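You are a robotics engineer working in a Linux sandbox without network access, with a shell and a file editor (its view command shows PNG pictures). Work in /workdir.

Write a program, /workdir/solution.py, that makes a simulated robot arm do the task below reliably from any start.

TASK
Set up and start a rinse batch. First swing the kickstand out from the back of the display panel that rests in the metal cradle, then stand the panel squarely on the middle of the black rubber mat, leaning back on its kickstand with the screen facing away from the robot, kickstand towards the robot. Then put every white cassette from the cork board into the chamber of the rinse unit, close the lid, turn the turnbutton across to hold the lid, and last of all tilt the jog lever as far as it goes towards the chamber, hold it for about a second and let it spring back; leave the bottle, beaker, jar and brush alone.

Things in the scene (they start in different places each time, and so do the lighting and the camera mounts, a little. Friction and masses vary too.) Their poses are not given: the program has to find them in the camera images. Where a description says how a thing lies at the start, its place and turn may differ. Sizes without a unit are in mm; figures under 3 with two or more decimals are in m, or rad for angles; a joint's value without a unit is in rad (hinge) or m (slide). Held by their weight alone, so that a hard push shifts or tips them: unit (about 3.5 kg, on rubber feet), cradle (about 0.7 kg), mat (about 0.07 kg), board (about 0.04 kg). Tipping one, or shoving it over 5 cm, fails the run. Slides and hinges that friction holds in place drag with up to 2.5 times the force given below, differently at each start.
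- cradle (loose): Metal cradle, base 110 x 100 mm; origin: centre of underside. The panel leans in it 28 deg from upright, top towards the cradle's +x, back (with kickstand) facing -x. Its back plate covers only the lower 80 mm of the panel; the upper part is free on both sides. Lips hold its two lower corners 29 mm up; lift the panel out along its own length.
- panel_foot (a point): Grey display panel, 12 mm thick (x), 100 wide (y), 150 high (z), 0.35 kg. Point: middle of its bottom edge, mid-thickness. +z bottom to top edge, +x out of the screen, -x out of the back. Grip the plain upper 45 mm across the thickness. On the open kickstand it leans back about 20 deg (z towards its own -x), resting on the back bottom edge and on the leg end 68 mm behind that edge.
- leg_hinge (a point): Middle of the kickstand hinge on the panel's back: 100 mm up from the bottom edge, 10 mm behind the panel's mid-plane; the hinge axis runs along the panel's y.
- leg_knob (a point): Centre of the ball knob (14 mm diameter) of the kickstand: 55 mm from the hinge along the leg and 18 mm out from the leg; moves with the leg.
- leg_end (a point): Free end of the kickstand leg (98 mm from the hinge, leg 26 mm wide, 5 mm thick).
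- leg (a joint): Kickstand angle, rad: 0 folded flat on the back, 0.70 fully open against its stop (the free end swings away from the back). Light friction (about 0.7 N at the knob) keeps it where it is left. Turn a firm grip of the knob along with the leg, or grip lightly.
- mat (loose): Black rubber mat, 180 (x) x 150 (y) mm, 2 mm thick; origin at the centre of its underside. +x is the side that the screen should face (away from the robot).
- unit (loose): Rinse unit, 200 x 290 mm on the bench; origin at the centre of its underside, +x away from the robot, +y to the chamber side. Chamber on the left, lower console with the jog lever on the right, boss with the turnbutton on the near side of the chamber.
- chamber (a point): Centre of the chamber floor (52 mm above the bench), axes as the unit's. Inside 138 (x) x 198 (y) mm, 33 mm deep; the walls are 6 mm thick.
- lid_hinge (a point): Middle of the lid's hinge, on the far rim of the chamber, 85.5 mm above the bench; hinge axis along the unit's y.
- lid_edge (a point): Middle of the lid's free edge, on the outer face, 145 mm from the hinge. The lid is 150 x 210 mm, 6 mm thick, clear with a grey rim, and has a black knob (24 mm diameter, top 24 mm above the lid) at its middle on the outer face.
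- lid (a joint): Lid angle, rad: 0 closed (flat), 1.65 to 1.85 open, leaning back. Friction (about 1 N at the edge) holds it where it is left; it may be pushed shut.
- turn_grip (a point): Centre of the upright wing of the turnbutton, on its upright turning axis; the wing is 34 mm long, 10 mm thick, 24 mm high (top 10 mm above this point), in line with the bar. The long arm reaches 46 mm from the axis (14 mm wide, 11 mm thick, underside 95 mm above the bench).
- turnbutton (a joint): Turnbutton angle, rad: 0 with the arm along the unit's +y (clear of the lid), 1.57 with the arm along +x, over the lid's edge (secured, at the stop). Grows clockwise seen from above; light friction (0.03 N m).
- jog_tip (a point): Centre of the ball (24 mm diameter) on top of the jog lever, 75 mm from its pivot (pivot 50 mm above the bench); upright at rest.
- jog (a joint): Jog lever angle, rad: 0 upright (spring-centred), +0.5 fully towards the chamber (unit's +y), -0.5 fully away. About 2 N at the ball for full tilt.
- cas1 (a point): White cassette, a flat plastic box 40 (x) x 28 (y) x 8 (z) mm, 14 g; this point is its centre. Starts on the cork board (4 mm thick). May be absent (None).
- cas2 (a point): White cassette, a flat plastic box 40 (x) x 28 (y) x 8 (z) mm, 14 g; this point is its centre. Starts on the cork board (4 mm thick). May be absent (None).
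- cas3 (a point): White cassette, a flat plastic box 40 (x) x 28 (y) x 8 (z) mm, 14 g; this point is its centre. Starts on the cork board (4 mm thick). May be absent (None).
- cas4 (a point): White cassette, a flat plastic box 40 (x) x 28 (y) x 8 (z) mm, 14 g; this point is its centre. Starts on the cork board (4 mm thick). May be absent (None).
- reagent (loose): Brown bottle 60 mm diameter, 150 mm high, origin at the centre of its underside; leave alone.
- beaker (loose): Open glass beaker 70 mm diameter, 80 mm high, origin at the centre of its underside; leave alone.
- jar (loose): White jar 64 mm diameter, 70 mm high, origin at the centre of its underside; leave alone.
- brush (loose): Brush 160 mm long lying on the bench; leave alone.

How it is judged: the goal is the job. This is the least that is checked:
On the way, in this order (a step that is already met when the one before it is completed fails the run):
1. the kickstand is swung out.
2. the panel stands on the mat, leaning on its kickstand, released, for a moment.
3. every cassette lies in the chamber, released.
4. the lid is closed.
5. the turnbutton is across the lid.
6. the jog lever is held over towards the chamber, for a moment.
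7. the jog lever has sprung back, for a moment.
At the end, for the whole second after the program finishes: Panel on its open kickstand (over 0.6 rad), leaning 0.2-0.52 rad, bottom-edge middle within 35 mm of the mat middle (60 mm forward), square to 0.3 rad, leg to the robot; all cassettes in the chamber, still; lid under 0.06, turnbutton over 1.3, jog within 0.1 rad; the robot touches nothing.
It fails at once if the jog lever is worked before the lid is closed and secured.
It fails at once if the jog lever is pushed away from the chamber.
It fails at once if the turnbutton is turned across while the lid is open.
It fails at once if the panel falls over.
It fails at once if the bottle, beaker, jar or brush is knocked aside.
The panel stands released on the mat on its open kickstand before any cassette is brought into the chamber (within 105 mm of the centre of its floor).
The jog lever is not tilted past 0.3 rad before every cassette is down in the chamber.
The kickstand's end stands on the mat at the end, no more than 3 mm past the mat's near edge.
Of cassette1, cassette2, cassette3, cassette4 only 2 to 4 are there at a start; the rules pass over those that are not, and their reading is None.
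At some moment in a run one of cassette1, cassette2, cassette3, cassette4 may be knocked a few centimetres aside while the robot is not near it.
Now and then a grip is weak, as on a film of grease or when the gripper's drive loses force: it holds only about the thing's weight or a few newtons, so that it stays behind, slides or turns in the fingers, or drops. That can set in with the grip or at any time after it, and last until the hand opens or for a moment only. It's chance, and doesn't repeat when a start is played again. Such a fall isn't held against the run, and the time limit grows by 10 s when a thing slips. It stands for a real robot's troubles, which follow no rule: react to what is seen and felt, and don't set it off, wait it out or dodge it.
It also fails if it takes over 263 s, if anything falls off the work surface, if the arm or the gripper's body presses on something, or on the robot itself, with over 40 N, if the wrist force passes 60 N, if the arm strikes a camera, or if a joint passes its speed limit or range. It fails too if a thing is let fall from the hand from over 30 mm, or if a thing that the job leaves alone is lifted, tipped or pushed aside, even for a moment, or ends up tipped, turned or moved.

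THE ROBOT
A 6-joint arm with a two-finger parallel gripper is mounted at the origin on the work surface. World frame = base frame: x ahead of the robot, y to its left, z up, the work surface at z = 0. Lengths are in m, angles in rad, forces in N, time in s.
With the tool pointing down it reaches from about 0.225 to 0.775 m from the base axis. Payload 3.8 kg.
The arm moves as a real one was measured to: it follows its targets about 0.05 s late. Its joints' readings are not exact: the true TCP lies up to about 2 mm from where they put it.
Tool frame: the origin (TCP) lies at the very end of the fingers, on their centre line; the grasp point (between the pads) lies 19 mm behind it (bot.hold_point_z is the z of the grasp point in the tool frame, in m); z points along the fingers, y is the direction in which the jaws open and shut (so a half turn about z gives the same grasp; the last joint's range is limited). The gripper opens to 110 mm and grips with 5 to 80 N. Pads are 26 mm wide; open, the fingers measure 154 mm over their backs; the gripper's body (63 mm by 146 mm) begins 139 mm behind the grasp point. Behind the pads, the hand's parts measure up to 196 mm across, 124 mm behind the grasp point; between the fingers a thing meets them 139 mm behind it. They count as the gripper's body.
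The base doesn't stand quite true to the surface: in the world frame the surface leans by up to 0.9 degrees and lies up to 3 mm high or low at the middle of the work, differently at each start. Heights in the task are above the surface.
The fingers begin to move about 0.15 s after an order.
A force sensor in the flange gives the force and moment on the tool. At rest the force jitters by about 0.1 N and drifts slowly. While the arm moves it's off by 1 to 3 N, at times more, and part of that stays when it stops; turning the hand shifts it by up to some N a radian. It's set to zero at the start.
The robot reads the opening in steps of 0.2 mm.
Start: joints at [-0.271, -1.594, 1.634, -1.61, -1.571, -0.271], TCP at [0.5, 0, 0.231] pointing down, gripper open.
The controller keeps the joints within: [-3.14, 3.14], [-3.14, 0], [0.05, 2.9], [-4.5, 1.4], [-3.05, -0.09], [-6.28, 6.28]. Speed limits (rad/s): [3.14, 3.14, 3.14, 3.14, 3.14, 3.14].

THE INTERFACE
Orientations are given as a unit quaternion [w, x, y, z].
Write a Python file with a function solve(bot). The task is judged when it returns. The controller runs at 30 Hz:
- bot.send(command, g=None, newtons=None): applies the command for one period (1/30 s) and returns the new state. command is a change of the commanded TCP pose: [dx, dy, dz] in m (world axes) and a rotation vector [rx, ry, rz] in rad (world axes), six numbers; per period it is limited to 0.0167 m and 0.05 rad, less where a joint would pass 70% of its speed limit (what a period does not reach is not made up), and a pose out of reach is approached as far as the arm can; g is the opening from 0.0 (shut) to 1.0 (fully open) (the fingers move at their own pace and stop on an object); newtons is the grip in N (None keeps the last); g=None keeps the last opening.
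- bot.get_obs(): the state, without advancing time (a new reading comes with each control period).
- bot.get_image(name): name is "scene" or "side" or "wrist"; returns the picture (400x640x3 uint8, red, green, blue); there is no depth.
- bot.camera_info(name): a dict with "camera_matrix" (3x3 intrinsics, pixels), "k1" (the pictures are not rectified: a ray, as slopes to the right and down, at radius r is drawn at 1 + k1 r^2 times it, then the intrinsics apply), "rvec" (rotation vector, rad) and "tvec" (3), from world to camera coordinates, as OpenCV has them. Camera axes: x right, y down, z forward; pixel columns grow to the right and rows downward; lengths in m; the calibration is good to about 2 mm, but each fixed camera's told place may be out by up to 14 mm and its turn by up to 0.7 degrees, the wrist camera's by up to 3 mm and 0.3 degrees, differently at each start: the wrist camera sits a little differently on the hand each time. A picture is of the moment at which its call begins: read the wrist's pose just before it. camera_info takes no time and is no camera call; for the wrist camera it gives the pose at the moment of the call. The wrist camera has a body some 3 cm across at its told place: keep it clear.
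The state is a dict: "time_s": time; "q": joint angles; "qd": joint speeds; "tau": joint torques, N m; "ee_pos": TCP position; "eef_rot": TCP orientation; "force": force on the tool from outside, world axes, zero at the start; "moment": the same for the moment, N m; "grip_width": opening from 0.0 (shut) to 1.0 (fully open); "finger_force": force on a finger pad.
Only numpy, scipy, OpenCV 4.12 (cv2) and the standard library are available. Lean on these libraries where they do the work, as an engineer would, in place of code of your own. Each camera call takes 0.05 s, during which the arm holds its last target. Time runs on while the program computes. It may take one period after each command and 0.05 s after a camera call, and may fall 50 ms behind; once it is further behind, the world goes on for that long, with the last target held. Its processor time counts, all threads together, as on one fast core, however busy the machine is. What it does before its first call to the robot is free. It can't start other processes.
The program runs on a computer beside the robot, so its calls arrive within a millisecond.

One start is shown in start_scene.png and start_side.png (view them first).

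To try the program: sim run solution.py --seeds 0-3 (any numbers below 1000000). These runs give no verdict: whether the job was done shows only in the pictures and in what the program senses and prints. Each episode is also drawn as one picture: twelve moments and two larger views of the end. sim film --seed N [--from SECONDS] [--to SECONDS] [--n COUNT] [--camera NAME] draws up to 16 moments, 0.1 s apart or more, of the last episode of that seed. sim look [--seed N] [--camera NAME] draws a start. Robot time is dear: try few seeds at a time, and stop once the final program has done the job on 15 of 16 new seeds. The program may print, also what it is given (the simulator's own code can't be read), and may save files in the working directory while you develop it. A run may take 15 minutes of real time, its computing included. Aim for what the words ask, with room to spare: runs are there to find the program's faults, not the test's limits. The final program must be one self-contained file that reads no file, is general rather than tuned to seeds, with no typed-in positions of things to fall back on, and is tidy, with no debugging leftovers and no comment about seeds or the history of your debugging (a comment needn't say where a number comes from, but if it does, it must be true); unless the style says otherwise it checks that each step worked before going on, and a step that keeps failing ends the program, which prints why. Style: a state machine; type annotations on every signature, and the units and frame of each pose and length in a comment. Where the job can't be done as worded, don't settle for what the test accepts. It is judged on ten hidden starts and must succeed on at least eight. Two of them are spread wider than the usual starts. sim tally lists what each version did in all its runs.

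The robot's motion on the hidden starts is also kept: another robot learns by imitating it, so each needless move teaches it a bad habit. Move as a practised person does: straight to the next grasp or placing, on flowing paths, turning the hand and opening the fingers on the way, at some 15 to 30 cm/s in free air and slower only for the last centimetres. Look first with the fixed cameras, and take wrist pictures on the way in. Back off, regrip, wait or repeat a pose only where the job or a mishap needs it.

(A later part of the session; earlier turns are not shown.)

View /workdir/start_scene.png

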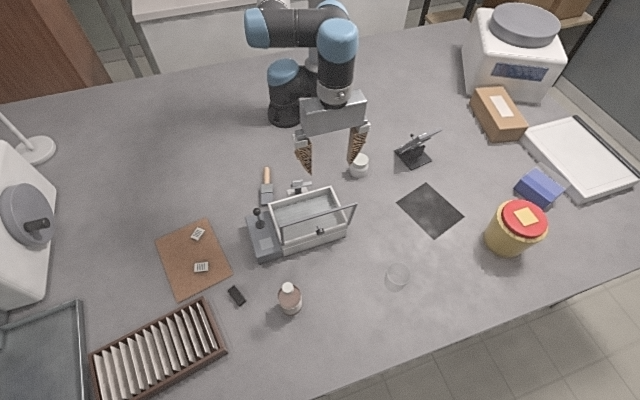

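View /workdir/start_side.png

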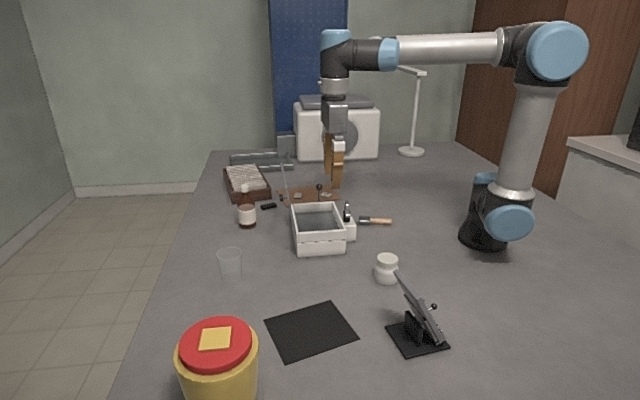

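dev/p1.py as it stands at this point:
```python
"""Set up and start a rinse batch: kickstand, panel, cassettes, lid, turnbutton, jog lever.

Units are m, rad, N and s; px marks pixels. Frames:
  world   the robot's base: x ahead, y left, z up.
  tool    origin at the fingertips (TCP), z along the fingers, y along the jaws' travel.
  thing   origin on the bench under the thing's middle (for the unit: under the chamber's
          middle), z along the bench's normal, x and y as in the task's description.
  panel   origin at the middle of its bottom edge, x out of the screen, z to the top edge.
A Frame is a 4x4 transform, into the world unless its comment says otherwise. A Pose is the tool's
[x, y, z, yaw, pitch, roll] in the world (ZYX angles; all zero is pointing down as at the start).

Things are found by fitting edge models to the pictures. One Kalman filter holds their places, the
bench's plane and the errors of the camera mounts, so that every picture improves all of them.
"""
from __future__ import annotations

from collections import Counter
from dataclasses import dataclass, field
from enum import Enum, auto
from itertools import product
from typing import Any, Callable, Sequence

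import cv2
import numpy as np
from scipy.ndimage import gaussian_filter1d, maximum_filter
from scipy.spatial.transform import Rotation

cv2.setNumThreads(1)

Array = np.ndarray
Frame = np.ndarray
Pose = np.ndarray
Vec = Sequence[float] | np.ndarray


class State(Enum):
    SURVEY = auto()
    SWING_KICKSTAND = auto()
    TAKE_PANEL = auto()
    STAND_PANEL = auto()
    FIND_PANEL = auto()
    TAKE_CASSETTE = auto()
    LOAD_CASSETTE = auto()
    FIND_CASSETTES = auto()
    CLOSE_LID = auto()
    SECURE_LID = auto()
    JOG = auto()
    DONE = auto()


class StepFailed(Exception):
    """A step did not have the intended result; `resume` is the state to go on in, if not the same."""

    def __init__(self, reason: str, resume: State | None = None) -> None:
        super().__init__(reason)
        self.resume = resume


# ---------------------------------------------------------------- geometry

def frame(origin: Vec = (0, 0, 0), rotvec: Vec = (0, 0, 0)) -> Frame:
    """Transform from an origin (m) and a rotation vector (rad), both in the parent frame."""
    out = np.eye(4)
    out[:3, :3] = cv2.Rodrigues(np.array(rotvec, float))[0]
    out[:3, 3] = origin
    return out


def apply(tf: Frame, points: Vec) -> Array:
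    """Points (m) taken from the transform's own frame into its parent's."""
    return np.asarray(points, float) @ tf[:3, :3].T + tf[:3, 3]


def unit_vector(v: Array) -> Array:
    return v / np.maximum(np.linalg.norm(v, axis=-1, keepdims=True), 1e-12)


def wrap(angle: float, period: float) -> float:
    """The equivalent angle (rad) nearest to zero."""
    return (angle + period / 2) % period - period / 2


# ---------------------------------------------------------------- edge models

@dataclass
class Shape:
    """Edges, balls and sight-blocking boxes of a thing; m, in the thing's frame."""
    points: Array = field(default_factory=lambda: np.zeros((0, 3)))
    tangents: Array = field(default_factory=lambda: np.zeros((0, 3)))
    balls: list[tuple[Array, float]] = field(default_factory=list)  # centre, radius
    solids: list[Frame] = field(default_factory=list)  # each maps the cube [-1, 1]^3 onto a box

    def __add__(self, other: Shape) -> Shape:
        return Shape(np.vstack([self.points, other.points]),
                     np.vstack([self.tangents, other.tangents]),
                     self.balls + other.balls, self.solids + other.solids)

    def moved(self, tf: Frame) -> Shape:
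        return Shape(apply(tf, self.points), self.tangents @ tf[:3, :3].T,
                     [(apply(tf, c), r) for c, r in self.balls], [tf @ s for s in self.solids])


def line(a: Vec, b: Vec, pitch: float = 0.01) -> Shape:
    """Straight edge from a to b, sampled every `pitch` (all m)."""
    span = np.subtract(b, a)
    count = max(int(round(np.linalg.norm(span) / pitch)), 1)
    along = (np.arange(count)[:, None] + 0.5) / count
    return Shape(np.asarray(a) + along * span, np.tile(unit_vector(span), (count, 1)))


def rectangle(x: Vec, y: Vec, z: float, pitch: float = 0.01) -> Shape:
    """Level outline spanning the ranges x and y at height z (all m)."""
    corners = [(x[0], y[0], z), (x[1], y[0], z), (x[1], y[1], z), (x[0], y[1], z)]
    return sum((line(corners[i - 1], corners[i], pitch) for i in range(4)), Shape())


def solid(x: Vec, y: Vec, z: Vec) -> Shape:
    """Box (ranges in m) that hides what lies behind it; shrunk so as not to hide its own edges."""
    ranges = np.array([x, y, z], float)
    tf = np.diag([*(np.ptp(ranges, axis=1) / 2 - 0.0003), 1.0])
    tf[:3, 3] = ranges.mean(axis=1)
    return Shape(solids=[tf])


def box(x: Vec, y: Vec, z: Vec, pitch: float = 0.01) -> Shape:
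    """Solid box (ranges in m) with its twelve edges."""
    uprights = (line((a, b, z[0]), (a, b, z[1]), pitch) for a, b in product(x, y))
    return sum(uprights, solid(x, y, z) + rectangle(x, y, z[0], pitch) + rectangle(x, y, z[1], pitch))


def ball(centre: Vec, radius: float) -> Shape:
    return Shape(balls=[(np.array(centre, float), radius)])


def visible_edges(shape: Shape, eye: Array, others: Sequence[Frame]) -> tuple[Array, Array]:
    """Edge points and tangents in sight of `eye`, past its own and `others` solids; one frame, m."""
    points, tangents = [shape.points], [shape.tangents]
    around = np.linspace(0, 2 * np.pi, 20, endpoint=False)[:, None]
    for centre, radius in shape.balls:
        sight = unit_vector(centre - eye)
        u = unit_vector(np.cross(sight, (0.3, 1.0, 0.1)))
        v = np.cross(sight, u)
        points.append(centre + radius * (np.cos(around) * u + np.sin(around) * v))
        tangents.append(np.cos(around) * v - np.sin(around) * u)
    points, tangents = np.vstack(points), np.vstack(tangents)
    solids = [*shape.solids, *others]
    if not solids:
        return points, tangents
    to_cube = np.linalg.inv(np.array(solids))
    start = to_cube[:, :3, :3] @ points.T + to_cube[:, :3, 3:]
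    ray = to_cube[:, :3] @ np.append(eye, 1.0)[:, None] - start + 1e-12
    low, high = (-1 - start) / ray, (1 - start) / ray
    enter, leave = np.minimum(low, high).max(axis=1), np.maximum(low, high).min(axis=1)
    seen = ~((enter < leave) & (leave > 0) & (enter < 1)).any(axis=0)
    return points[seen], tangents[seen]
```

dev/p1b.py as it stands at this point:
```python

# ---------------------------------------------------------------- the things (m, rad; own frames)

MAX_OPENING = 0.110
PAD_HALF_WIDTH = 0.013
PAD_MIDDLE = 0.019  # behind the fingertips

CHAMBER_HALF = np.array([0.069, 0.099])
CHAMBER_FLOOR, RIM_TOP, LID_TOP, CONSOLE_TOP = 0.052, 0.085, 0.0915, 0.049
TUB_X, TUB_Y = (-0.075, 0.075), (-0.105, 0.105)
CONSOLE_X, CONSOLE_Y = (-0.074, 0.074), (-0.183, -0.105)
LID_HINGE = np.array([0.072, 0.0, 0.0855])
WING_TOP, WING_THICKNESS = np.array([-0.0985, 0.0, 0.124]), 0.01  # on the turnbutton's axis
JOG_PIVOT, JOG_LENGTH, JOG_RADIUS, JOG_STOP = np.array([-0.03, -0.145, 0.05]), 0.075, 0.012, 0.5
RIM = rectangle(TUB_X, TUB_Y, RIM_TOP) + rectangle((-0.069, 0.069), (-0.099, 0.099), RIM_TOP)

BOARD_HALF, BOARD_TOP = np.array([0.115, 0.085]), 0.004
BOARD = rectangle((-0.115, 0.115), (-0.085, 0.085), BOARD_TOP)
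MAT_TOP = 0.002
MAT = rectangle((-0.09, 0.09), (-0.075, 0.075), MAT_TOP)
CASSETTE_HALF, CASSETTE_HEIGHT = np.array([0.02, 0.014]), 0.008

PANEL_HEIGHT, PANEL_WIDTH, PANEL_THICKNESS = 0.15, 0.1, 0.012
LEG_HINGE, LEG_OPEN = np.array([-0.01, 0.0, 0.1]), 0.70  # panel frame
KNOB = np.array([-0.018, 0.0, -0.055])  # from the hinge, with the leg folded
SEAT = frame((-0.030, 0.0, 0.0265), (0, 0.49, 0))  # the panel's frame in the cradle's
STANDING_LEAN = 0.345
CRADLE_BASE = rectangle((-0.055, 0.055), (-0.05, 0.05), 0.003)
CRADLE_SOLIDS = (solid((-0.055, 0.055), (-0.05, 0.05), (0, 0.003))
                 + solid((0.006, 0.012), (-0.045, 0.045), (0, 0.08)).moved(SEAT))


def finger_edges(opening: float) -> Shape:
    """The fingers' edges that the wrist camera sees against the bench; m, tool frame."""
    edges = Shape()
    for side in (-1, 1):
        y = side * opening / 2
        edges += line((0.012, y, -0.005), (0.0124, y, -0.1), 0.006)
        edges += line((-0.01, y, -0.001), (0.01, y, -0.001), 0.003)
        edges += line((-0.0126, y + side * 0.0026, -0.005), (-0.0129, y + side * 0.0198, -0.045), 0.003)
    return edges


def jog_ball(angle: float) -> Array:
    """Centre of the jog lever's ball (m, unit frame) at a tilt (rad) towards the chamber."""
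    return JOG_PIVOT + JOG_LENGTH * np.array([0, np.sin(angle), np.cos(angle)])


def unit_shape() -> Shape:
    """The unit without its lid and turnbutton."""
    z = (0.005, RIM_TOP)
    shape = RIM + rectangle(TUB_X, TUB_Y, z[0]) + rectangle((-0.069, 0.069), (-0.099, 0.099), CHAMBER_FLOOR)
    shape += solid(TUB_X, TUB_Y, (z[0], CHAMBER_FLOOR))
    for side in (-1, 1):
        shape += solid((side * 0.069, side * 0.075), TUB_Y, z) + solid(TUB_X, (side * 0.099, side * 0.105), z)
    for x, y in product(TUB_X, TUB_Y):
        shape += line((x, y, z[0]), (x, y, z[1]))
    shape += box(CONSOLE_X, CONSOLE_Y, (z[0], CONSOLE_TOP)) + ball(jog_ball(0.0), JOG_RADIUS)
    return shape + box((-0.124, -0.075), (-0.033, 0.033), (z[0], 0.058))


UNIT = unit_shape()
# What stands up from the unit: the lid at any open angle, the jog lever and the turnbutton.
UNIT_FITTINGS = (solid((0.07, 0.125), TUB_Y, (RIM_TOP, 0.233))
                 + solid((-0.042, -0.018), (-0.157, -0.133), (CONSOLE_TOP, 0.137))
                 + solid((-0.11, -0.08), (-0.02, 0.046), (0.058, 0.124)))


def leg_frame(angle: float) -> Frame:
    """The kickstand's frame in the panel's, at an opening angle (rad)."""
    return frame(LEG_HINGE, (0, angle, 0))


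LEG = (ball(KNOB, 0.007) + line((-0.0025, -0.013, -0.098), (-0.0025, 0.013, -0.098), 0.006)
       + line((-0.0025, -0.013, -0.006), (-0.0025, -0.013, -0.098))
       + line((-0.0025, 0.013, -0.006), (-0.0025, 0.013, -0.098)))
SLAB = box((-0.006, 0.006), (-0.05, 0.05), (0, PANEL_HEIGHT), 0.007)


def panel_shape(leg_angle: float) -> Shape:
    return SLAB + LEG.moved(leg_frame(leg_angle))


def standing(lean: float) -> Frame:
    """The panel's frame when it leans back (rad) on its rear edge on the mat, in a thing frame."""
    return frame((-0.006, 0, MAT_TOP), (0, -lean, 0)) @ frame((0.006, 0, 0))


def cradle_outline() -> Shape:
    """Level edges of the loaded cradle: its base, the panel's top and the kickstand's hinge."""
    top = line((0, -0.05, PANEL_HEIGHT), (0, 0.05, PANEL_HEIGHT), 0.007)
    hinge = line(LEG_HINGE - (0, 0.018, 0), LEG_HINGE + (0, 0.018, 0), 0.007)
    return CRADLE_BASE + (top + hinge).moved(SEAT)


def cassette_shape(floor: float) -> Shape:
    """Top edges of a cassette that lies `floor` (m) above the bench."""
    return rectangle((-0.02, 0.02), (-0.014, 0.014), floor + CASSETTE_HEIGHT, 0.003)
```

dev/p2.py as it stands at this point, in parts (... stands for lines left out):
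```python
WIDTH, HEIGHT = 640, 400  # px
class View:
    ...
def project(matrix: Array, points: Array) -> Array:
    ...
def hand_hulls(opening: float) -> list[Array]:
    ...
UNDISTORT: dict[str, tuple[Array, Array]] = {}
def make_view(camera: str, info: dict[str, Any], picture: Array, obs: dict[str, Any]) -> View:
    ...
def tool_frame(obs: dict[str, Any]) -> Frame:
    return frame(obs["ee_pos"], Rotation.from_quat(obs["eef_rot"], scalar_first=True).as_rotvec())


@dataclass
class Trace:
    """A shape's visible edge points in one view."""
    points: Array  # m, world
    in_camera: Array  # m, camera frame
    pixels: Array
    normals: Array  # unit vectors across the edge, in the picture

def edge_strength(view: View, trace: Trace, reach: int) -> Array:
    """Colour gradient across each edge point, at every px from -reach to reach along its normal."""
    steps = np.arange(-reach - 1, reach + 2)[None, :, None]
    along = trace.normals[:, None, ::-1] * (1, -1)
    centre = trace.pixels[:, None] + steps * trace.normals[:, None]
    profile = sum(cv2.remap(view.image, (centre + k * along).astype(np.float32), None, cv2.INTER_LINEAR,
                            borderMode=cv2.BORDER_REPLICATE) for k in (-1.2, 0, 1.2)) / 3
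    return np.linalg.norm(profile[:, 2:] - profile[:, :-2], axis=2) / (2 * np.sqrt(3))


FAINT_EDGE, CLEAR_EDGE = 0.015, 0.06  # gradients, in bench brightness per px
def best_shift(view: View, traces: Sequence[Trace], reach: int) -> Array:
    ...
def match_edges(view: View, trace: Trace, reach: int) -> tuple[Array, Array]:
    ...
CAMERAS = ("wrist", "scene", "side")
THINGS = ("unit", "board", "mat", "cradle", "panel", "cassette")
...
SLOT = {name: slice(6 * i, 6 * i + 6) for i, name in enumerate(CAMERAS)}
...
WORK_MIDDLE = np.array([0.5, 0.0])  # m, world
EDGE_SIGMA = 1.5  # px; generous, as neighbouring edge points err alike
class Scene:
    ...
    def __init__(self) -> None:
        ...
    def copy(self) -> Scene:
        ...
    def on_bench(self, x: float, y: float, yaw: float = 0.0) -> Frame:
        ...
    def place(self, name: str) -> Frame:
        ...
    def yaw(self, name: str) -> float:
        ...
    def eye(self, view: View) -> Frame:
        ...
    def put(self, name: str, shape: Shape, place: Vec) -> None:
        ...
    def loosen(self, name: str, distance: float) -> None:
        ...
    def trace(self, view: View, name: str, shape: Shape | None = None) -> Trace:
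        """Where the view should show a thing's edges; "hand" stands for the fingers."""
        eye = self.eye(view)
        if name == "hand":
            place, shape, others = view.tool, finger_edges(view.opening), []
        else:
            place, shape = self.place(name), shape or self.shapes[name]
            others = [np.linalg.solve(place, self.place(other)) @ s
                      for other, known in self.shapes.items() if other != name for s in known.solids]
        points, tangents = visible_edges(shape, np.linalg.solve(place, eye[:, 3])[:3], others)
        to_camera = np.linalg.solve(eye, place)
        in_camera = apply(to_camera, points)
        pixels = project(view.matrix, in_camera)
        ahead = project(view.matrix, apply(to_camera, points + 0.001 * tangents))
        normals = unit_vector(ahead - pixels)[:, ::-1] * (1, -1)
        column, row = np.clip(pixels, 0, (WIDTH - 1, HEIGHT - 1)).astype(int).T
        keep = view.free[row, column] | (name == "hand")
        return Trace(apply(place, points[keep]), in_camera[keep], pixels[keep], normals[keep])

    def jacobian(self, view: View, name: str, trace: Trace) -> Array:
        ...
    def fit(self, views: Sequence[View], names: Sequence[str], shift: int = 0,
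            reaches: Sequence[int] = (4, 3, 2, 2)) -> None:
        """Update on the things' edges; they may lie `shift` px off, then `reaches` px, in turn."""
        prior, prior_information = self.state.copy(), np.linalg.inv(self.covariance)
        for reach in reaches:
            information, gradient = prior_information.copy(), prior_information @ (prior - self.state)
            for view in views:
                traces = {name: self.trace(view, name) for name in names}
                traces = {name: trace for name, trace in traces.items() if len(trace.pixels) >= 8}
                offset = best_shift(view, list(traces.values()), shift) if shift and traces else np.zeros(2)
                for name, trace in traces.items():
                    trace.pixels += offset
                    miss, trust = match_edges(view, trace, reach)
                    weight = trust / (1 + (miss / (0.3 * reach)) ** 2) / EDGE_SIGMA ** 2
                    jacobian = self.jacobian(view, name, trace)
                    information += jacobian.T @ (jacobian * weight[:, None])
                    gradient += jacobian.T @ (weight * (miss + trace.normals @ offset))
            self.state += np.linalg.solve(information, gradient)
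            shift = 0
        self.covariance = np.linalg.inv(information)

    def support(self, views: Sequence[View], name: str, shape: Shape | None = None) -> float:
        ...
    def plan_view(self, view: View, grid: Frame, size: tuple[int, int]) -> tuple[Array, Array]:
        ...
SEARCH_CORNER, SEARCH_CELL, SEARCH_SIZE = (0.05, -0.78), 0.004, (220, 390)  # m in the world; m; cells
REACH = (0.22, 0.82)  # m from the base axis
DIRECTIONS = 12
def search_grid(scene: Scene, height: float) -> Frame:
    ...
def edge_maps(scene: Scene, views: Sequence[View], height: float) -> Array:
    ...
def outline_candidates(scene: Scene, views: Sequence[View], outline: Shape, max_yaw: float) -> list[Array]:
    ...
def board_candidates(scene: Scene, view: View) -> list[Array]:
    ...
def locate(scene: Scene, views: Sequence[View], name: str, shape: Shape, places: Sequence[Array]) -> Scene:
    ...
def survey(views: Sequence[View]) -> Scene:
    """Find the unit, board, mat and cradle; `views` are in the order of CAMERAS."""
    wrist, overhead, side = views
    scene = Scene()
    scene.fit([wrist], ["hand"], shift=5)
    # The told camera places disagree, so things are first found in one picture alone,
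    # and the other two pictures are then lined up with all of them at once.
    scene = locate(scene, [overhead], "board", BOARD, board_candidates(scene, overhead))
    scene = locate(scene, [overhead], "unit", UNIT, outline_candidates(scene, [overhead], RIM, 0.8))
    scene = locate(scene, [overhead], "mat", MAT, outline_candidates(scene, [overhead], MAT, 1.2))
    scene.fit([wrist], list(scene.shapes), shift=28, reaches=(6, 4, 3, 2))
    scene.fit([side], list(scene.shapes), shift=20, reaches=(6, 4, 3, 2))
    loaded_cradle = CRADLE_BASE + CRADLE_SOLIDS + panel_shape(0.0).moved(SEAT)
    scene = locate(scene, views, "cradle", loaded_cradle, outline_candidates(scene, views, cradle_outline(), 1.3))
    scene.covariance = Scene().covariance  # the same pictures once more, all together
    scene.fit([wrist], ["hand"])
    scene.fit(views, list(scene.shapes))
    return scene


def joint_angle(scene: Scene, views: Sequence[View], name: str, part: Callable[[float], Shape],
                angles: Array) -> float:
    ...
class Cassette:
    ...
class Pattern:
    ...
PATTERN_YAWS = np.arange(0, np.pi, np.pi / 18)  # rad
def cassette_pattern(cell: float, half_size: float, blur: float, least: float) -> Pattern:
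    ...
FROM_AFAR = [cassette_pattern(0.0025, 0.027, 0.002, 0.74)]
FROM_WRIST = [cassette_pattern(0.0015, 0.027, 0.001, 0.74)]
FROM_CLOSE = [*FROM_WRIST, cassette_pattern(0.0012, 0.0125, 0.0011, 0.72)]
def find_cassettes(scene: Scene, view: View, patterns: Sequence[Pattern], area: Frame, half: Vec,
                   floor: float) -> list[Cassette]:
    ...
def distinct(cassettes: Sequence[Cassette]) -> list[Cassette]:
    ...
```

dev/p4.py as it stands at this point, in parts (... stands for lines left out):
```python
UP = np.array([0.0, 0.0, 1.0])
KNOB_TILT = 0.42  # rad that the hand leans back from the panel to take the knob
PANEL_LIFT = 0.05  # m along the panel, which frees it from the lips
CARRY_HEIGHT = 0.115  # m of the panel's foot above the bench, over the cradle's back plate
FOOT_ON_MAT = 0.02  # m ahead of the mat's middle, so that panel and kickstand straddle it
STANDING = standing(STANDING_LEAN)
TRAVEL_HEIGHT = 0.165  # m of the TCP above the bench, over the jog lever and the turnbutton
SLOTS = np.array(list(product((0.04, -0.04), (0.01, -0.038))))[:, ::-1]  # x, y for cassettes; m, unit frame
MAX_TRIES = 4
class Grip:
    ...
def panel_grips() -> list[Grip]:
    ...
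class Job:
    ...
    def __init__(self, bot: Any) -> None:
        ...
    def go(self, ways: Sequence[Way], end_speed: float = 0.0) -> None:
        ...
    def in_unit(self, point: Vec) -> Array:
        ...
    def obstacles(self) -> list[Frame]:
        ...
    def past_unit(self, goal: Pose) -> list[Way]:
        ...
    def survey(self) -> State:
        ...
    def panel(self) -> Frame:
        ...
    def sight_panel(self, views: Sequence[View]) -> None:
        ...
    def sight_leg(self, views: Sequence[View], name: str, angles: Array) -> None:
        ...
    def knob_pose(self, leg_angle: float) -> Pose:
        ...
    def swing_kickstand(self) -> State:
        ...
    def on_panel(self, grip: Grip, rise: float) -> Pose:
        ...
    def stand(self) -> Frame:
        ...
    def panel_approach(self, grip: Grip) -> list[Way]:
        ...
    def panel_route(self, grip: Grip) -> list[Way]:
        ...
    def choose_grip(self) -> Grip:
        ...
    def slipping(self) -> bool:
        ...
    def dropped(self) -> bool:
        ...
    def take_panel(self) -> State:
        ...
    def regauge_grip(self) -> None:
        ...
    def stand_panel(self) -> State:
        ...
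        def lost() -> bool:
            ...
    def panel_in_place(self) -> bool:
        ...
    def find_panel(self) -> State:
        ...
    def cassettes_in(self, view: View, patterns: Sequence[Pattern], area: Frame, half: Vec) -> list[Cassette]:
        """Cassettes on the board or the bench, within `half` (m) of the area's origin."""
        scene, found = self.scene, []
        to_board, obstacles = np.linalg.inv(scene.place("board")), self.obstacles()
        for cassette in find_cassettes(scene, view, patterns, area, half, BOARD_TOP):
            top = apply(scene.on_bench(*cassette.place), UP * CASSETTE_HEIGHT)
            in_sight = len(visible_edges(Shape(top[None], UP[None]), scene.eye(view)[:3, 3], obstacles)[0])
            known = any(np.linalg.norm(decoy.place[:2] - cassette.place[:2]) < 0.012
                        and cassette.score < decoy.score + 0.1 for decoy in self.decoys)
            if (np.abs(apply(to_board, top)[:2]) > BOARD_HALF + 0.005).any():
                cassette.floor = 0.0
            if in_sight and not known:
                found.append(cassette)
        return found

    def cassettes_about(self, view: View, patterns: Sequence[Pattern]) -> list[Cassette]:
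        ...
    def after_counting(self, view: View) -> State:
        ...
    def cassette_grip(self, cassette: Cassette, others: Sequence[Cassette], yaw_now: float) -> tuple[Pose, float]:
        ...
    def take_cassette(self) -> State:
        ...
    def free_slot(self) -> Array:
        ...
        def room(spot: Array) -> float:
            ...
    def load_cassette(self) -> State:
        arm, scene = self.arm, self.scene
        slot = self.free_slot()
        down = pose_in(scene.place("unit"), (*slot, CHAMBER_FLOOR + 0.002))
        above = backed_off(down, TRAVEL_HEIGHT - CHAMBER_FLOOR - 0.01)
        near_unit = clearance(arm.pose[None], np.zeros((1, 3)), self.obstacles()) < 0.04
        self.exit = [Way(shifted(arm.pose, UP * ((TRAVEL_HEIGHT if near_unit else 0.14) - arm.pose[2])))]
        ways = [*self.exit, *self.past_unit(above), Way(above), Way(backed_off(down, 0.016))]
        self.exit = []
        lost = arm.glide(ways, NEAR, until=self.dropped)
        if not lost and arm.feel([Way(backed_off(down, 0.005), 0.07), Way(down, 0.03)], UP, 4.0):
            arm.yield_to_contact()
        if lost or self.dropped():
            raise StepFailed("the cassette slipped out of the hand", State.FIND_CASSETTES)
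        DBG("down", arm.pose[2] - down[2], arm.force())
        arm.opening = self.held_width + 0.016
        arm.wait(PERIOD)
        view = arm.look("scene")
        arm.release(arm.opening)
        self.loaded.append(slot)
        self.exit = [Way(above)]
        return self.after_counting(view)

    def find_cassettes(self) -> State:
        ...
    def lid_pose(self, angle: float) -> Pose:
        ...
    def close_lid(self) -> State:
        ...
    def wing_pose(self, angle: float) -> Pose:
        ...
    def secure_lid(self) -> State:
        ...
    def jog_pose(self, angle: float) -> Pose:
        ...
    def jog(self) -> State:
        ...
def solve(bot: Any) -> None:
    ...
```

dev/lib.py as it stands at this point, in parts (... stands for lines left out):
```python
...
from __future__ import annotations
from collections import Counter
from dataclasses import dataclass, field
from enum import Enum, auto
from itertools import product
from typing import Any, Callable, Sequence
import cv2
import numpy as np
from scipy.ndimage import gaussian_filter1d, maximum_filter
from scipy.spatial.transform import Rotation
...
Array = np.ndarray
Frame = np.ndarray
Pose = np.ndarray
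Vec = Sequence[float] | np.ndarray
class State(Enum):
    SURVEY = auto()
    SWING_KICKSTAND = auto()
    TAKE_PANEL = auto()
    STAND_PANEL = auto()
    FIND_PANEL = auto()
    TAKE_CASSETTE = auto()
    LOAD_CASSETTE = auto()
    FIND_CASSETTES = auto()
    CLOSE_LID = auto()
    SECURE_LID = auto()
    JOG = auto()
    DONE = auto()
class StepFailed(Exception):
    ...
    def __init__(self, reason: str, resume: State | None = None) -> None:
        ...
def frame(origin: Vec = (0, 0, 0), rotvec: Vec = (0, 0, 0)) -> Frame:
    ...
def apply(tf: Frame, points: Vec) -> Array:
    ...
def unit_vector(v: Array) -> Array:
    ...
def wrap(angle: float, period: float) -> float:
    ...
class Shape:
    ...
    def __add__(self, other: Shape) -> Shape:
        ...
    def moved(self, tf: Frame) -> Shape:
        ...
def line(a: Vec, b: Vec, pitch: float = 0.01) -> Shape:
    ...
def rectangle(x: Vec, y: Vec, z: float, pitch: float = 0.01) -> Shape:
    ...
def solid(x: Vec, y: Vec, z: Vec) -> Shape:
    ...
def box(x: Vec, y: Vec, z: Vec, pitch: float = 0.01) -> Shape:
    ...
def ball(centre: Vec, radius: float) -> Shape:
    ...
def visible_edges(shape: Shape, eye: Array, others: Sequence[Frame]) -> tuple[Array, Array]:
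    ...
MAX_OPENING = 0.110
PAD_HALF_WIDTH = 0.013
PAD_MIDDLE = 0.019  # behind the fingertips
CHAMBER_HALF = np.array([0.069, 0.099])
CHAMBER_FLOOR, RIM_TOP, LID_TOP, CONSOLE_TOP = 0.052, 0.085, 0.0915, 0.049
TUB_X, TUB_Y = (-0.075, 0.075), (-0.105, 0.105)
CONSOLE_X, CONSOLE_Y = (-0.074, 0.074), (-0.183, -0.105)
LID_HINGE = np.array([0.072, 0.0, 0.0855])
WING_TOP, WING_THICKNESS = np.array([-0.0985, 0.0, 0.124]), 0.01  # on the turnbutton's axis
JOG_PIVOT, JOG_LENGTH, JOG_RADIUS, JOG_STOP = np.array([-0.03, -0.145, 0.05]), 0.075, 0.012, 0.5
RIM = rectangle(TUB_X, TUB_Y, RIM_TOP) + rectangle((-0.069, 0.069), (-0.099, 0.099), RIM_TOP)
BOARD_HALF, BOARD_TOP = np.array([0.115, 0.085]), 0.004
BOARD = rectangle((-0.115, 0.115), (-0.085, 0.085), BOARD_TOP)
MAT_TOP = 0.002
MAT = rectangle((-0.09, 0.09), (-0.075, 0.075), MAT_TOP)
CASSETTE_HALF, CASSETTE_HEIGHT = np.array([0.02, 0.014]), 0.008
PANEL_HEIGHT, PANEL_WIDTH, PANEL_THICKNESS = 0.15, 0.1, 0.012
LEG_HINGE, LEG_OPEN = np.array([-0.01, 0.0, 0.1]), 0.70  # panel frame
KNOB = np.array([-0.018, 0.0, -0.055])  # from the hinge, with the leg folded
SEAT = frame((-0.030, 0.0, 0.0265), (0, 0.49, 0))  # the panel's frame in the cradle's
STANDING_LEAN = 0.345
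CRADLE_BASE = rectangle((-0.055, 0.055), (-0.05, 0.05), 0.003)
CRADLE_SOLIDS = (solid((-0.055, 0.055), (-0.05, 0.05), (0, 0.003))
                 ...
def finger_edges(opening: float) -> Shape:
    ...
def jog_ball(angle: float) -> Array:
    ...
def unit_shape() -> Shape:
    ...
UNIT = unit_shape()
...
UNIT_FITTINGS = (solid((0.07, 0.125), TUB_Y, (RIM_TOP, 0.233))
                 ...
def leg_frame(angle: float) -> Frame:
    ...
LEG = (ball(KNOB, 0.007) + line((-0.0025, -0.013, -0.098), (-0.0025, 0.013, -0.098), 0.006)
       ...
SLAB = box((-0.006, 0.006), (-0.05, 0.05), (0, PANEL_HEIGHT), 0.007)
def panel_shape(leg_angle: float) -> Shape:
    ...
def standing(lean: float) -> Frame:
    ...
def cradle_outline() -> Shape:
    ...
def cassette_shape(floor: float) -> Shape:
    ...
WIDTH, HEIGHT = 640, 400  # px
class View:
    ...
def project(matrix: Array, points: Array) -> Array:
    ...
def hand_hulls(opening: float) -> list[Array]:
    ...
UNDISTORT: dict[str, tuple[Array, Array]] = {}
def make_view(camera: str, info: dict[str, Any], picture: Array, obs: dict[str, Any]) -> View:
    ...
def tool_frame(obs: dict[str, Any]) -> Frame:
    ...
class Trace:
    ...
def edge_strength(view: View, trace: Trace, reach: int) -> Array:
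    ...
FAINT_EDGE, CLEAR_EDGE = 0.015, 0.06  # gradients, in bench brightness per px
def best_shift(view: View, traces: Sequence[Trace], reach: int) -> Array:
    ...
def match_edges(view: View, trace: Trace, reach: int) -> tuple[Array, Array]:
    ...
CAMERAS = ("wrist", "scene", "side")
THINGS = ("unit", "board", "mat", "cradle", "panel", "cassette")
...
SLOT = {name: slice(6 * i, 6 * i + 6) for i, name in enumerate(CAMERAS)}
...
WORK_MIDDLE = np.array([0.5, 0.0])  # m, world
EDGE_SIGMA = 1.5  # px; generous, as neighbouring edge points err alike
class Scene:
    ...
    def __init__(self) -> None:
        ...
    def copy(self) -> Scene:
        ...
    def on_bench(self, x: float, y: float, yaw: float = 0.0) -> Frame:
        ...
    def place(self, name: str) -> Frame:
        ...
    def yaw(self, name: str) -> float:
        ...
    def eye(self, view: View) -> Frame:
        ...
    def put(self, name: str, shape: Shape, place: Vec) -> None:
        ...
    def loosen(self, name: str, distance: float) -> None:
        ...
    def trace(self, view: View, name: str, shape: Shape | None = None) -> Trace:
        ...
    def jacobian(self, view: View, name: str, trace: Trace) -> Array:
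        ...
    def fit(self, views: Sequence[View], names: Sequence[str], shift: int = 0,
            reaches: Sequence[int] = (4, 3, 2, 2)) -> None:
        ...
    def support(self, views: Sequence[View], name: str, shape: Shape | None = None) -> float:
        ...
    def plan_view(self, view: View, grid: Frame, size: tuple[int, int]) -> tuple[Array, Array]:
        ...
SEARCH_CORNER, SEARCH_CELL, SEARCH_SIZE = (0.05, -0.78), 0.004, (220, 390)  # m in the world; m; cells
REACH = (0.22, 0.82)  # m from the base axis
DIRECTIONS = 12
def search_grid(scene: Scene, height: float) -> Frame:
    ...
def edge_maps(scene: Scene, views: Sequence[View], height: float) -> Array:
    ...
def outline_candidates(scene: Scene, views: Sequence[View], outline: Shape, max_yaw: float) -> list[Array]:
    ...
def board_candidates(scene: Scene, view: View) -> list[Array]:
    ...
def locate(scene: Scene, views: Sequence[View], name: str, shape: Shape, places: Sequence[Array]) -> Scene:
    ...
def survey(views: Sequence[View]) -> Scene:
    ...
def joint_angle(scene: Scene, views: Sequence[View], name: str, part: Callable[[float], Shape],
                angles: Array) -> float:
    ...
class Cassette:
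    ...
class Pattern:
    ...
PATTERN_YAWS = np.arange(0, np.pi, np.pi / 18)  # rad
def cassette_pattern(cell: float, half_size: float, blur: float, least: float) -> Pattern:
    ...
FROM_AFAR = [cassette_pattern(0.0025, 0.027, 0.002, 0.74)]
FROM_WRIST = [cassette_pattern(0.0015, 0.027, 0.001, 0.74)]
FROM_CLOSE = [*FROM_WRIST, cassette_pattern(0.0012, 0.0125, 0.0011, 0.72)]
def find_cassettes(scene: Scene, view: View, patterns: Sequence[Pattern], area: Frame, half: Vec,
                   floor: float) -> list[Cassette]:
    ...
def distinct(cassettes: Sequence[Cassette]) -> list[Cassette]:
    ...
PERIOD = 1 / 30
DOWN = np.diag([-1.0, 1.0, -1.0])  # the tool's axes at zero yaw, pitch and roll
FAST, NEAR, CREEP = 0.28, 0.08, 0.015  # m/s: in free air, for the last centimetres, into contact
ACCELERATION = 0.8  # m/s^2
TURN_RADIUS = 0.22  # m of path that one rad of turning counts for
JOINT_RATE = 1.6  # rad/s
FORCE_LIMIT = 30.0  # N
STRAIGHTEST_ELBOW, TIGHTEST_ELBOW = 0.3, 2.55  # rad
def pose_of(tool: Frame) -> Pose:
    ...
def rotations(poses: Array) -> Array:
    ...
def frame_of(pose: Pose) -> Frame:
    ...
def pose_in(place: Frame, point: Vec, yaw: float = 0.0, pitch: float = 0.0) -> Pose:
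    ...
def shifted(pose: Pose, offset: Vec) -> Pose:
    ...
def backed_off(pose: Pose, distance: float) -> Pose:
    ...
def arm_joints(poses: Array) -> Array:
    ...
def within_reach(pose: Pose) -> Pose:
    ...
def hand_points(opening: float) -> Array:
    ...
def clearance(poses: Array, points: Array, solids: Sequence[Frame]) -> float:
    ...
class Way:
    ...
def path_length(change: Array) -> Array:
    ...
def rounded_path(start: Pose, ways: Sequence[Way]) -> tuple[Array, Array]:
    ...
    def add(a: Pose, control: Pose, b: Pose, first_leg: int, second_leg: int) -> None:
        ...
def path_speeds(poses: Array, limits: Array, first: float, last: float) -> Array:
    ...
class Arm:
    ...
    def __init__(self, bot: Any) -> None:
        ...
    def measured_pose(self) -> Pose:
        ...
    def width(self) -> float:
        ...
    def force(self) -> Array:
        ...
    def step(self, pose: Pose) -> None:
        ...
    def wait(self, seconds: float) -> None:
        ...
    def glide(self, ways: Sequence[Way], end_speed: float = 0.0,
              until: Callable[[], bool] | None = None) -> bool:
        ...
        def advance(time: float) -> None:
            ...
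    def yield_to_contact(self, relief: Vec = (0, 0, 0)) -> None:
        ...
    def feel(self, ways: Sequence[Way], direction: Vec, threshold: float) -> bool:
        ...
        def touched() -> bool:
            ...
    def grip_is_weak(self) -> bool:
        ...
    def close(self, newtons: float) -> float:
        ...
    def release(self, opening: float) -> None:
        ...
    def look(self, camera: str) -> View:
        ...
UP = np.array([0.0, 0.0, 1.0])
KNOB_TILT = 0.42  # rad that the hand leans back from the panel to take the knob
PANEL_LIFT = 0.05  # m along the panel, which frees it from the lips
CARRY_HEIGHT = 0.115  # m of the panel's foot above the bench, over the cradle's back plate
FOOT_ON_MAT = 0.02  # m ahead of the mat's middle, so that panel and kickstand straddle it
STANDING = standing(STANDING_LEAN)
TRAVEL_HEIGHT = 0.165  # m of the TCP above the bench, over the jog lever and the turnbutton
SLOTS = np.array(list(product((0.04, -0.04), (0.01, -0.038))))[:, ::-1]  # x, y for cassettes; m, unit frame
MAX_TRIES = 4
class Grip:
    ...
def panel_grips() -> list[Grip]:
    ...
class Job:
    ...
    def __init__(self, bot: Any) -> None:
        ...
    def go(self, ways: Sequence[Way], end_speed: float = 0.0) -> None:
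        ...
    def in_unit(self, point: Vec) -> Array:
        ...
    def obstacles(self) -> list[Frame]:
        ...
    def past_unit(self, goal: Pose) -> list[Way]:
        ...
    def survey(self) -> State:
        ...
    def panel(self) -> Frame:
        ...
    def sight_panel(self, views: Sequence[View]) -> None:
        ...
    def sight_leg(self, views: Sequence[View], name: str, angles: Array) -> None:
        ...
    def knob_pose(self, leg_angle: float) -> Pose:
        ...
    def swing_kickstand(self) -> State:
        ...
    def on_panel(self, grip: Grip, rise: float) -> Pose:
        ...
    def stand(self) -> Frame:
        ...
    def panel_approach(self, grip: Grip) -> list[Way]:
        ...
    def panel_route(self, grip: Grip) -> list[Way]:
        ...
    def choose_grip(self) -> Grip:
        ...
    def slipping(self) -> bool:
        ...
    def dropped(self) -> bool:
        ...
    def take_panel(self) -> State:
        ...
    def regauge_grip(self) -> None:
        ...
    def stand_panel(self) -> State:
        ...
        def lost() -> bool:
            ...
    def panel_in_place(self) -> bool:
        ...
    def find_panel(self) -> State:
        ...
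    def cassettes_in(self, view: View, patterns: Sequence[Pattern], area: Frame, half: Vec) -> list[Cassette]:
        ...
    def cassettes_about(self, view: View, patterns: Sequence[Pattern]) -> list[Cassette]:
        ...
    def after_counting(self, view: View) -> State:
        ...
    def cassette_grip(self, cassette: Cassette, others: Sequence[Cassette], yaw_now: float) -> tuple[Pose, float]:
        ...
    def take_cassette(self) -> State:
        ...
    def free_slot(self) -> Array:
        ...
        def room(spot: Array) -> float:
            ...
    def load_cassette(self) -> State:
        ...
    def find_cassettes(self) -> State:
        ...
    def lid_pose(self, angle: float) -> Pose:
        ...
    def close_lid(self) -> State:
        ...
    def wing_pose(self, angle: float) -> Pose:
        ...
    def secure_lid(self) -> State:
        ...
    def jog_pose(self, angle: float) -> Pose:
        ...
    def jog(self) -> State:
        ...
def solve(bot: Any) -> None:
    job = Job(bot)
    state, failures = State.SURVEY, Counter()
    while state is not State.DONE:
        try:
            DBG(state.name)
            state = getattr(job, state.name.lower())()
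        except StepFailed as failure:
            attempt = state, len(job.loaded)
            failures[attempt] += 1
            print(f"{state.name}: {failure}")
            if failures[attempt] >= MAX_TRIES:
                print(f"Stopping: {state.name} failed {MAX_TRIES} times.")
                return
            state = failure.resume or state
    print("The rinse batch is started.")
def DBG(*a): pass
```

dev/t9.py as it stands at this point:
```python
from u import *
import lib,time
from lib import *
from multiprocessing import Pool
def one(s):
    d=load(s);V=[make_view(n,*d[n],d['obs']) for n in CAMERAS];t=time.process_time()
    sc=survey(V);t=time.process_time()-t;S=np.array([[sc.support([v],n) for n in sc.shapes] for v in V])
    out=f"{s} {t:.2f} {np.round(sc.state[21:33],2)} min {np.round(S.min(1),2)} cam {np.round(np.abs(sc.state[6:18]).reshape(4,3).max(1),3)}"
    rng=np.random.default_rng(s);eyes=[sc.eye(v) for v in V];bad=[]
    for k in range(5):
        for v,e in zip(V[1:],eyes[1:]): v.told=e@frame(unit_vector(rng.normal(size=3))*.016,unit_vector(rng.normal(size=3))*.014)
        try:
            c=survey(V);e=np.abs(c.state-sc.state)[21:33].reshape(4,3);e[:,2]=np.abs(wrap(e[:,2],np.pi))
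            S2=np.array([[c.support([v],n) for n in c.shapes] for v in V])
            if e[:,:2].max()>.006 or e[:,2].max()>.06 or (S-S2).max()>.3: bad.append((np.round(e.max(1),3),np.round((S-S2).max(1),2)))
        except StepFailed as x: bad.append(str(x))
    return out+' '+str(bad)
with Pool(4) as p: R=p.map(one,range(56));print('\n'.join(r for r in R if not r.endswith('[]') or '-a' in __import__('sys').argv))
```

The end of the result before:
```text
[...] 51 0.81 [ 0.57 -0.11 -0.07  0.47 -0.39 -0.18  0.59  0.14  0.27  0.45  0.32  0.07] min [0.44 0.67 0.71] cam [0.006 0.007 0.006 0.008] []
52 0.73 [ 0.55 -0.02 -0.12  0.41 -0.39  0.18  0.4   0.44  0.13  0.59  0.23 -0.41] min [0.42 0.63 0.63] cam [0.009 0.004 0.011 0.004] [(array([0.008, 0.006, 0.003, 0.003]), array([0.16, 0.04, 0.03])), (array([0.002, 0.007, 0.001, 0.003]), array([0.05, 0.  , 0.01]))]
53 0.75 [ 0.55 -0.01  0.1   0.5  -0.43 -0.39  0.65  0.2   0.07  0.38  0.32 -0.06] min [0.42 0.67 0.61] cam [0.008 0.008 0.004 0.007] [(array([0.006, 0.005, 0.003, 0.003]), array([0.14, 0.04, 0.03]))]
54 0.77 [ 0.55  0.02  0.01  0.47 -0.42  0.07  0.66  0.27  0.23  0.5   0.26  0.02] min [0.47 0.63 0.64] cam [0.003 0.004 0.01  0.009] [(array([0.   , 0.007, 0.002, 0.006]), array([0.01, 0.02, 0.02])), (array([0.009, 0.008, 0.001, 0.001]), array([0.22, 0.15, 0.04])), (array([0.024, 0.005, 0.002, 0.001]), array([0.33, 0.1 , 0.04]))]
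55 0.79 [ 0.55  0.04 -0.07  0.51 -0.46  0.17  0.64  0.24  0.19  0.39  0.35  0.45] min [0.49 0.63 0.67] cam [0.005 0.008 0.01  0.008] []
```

```bash
cd /workdir/dev; python3 - <<'E'
s=open('p1.py').read()
s=s.replace('''    balls: list[tuple''','''    # For each point, the RGB mix that is higher to the left of the edge; zero where that varies.
    contrasts: Array = field(default_factory=lambda: np.zeros((0, 3)))
    balls: list[tuple''')
s=s.replace('''        return Shape(np.vstack([self.points, other.points]),
                     np.vstack([self.tangents, other.tangents]),
                     self.balls''','''        return Shape(np.vstack([self.points, other.points]), np.vstack([self.tangents, other.tangents]),
                     np.vstack([self.contrasts, other.contrasts]),
                     self.balls''')
s=s.replace("self.tangents @ tf[:3, :3].T,\n","self.tangents @ tf[:3, :3].T, self.contrasts,\n")
s=s.replace('''def line(a: Vec, b: Vec, pitch: float = 0.01) -> Shape:''','''def line(a: Vec, b: Vec, pitch: float = 0.01, contrast: Vec = (0, 0, 0)) -> Shape:''').replace("np.tile(unit_vector(span), (count, 1)))","np.tile(unit_vector(span), (count, 1)), np.tile(contrast, (count, 1)))")
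s=s.replace('''z: float, pitch: float = 0.01) -> Shape:
    """Level outline spanning the ranges x and y at height z (all m)."""''','''z: float, pitch: float = 0.01, inside: Vec = (0, 0, 0)) -> Shape:
    """Level outline over the ranges x and y at height z (all m); the RGB mix `inside` is higher inside."""''').replace("corners[i], pitch)","corners[i], pitch, inside)")
s=s.replace('''others: Sequence[Frame]) -> tuple[Array, Array]:
    """Edge points and tangents in sight of `eye`, past its own and `others` solids; one frame, m."""
    points, tangents = [shape.points], [shape.tangents]
''','''others: Sequence[Frame]) -> Shape:
    """The edges, balls' outlines included, that no solid hides from `eye`; all in one frame, m."""
    edges = Shape(shape.points, shape.tangents, shape.contrasts)
''')
a=s.index("        points.append(centre");
s=s[:a]+'''        outward, along = np.cos(around) * u + np.sin(around) * v, np.cos(around) * v - np.sin(around) * u
        edges += Shape(centre + radius * outward, along, np.zeros_like(along))
    seen = in_sight(edges.points, eye, [*shape.solids, *others])
    return Shape(edges.points[seen], edges.tangents[seen], edges.contrasts[seen])

'''
s=s.replace("def visible_edges",'''def in_sight(points: Array, eye: Array, solids: Sequence[Frame]) -> Array:
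    """For each point, whether its line to `eye` misses all the solids; all in one frame, m."""
    to_cube = np.linalg.inv(np.reshape(solids, (-1, 4, 4)))
    start = to_cube[:, :3, :3] @ points.T + to_cube[:, :3, 3:]
    ray = to_cube[:, :3] @ np.append(eye, 1.0)[:, None] - start + 1e-12
    low, high = (-1 - start) / ray, (1 - start) / ray
    enter, leave = np.minimum(low, high).max(axis=1), np.maximum(low, high).min(axis=1)
    return ~((enter < leave) & (leave > 0) & (enter < 1)).any(axis=0)


def visible_edges''')
open('p1.py','w').write(s)
s=open('p1b.py').read()
s=s.replace("RIM = rectangle(TUB_X, TUB_Y, RIM_TOP) + rectangle((-0.069, 0.069), (-0.099, 0.099), RIM_TOP)","RIM = rectangle(TUB_X, TUB_Y, RIM_TOP, inside=BRIGHT) + rectangle(CHAMBER_X, CHAMBER_Y, RIM_TOP, inside=-BRIGHT)")
s=s.replace("rectangle((-0.069, 0.069), (-0.099, 0.099), CHAMBER_FLOOR)","rectangle(CHAMBER_X, CHAMBER_Y, CHAMBER_FLOOR)")
s=s.replace("TUB_X, TUB_Y = (","CHAMBER_X, CHAMBER_Y = (-0.069, 0.069), (-0.099, 0.099)\nTUB_X, TUB_Y = (")
s=s.replace("(-0.085, 0.085), BOARD_TOP)","(-0.085, 0.085), BOARD_TOP, inside=CORK)").replace("(-0.075, 0.075), MAT_TOP)","(-0.075, 0.075), MAT_TOP, inside=-BRIGHT)")
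s=s.replace("floor + CASSETTE_HEIGHT, 0.003)","floor + CASSETTE_HEIGHT, 0.003)")
s=s.replace("MAX_OPENING = 0.110\n","BRIGHT, CORK = np.ones(3) / 3, np.array([1.0, 0.0, -1.0])  # RGB mixes\n\nMAX_OPENING = 0.110\n")
open('p1b.py','w').write(s)
s=open('p2.py').read()
s=s.replace('''    normals: Array  # unit vectors across the edge, in the picture
''','''    normals: Array  # unit vectors to the left of the edge, in the picture
    contrasts: Array
''')
s=s.replace('''    return np.linalg.norm(profile[:, 2:] - profile[:, :-2], axis=2) / (2 * np.sqrt(3))''','''    gradient = (profile[:, 2:] - profile[:, :-2]) / 2
    expected = np.maximum(gradient @ trace.contrasts[:, :, None], 0)[..., 0]
    return np.where(trace.contrasts.any(axis=1)[:, None], expected, np.sqrt(np.mean(gradient ** 2, axis=2)))''')
s=s.replace("points, tangents = visible_edges(shape, np.linalg.solve(place, eye[:, 3])[:3], others)","edges = visible_edges(shape, np.linalg.solve(place, eye[:, 3])[:3], others)").replace("in_camera = apply(to_camera, points)","in_camera = apply(to_camera, edges.points)").replace("points + 0.001 * tangents","edges.points + 0.001 * edges.tangents").replace("Trace(apply(place, points[keep]), in_camera[keep], pixels[keep], normals[keep])","Trace(apply(place, edges.points[keep]), in_camera[keep], pixels[keep], normals[keep],\n                     edges.contrasts[keep])")
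s=s.replace('''                offset = best_shift(view, list(traces.values()), shift) if shift and traces else np.zeros(2)
                for name, trace in traces.items():
''','''                common = best_shift(view, list(traces.values()), shift) if shift else np.zeros(2)
                for name, trace in traces.items():
                    offset = common + best_shift(view, [trace.shifted(common)], 5) if shift and len(traces) > 1 else common
''') if False else s
s=s.replace('''    scene.fit(views, list(scene.shapes))
''','''    scene.fit(views, list(scene.shapes), reaches=(6, 4, 3, 2))
''')
open('p2.py','w').write(s)
s=open('p4.py').read()
s=s.replace('''            in_sight = len(visible_edges(Shape(top[None], UP[None]), scene.eye(view)[:3, 3], obstacles)[0])
''','').replace("if in_sight and not known:","if not known and in_sight(top[None], scene.eye(view)[:3, 3], obstacles)[0]:")
s=s.replace('''        view = arm.look("scene")
        arm.release(arm.opening)
''','''        scene.loosen("unit", 0.002)
        scene.fit([arm.look("wrist")], ["unit"], shift=5, reaches=(3, 2, 2))
        DBG("unit", scene.state[SLOT["unit"]])
        view = arm.look("scene")
        arm.release(arm.opening)
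''')
open('p4.py','w').write(s)
E
cat p1.py p1b.py p2.py p3.py p4.py > lib.py;echo "def DBG(*a): pass" >> lib.py; sed -i 's/{np.round(sc.state\[21:33\],2)} //; s/or (S-S2).max()>.3/or (S-S2).max()>.3/' t9.py;  OMP_NUM_THREADS=1 python3 t9.py
```

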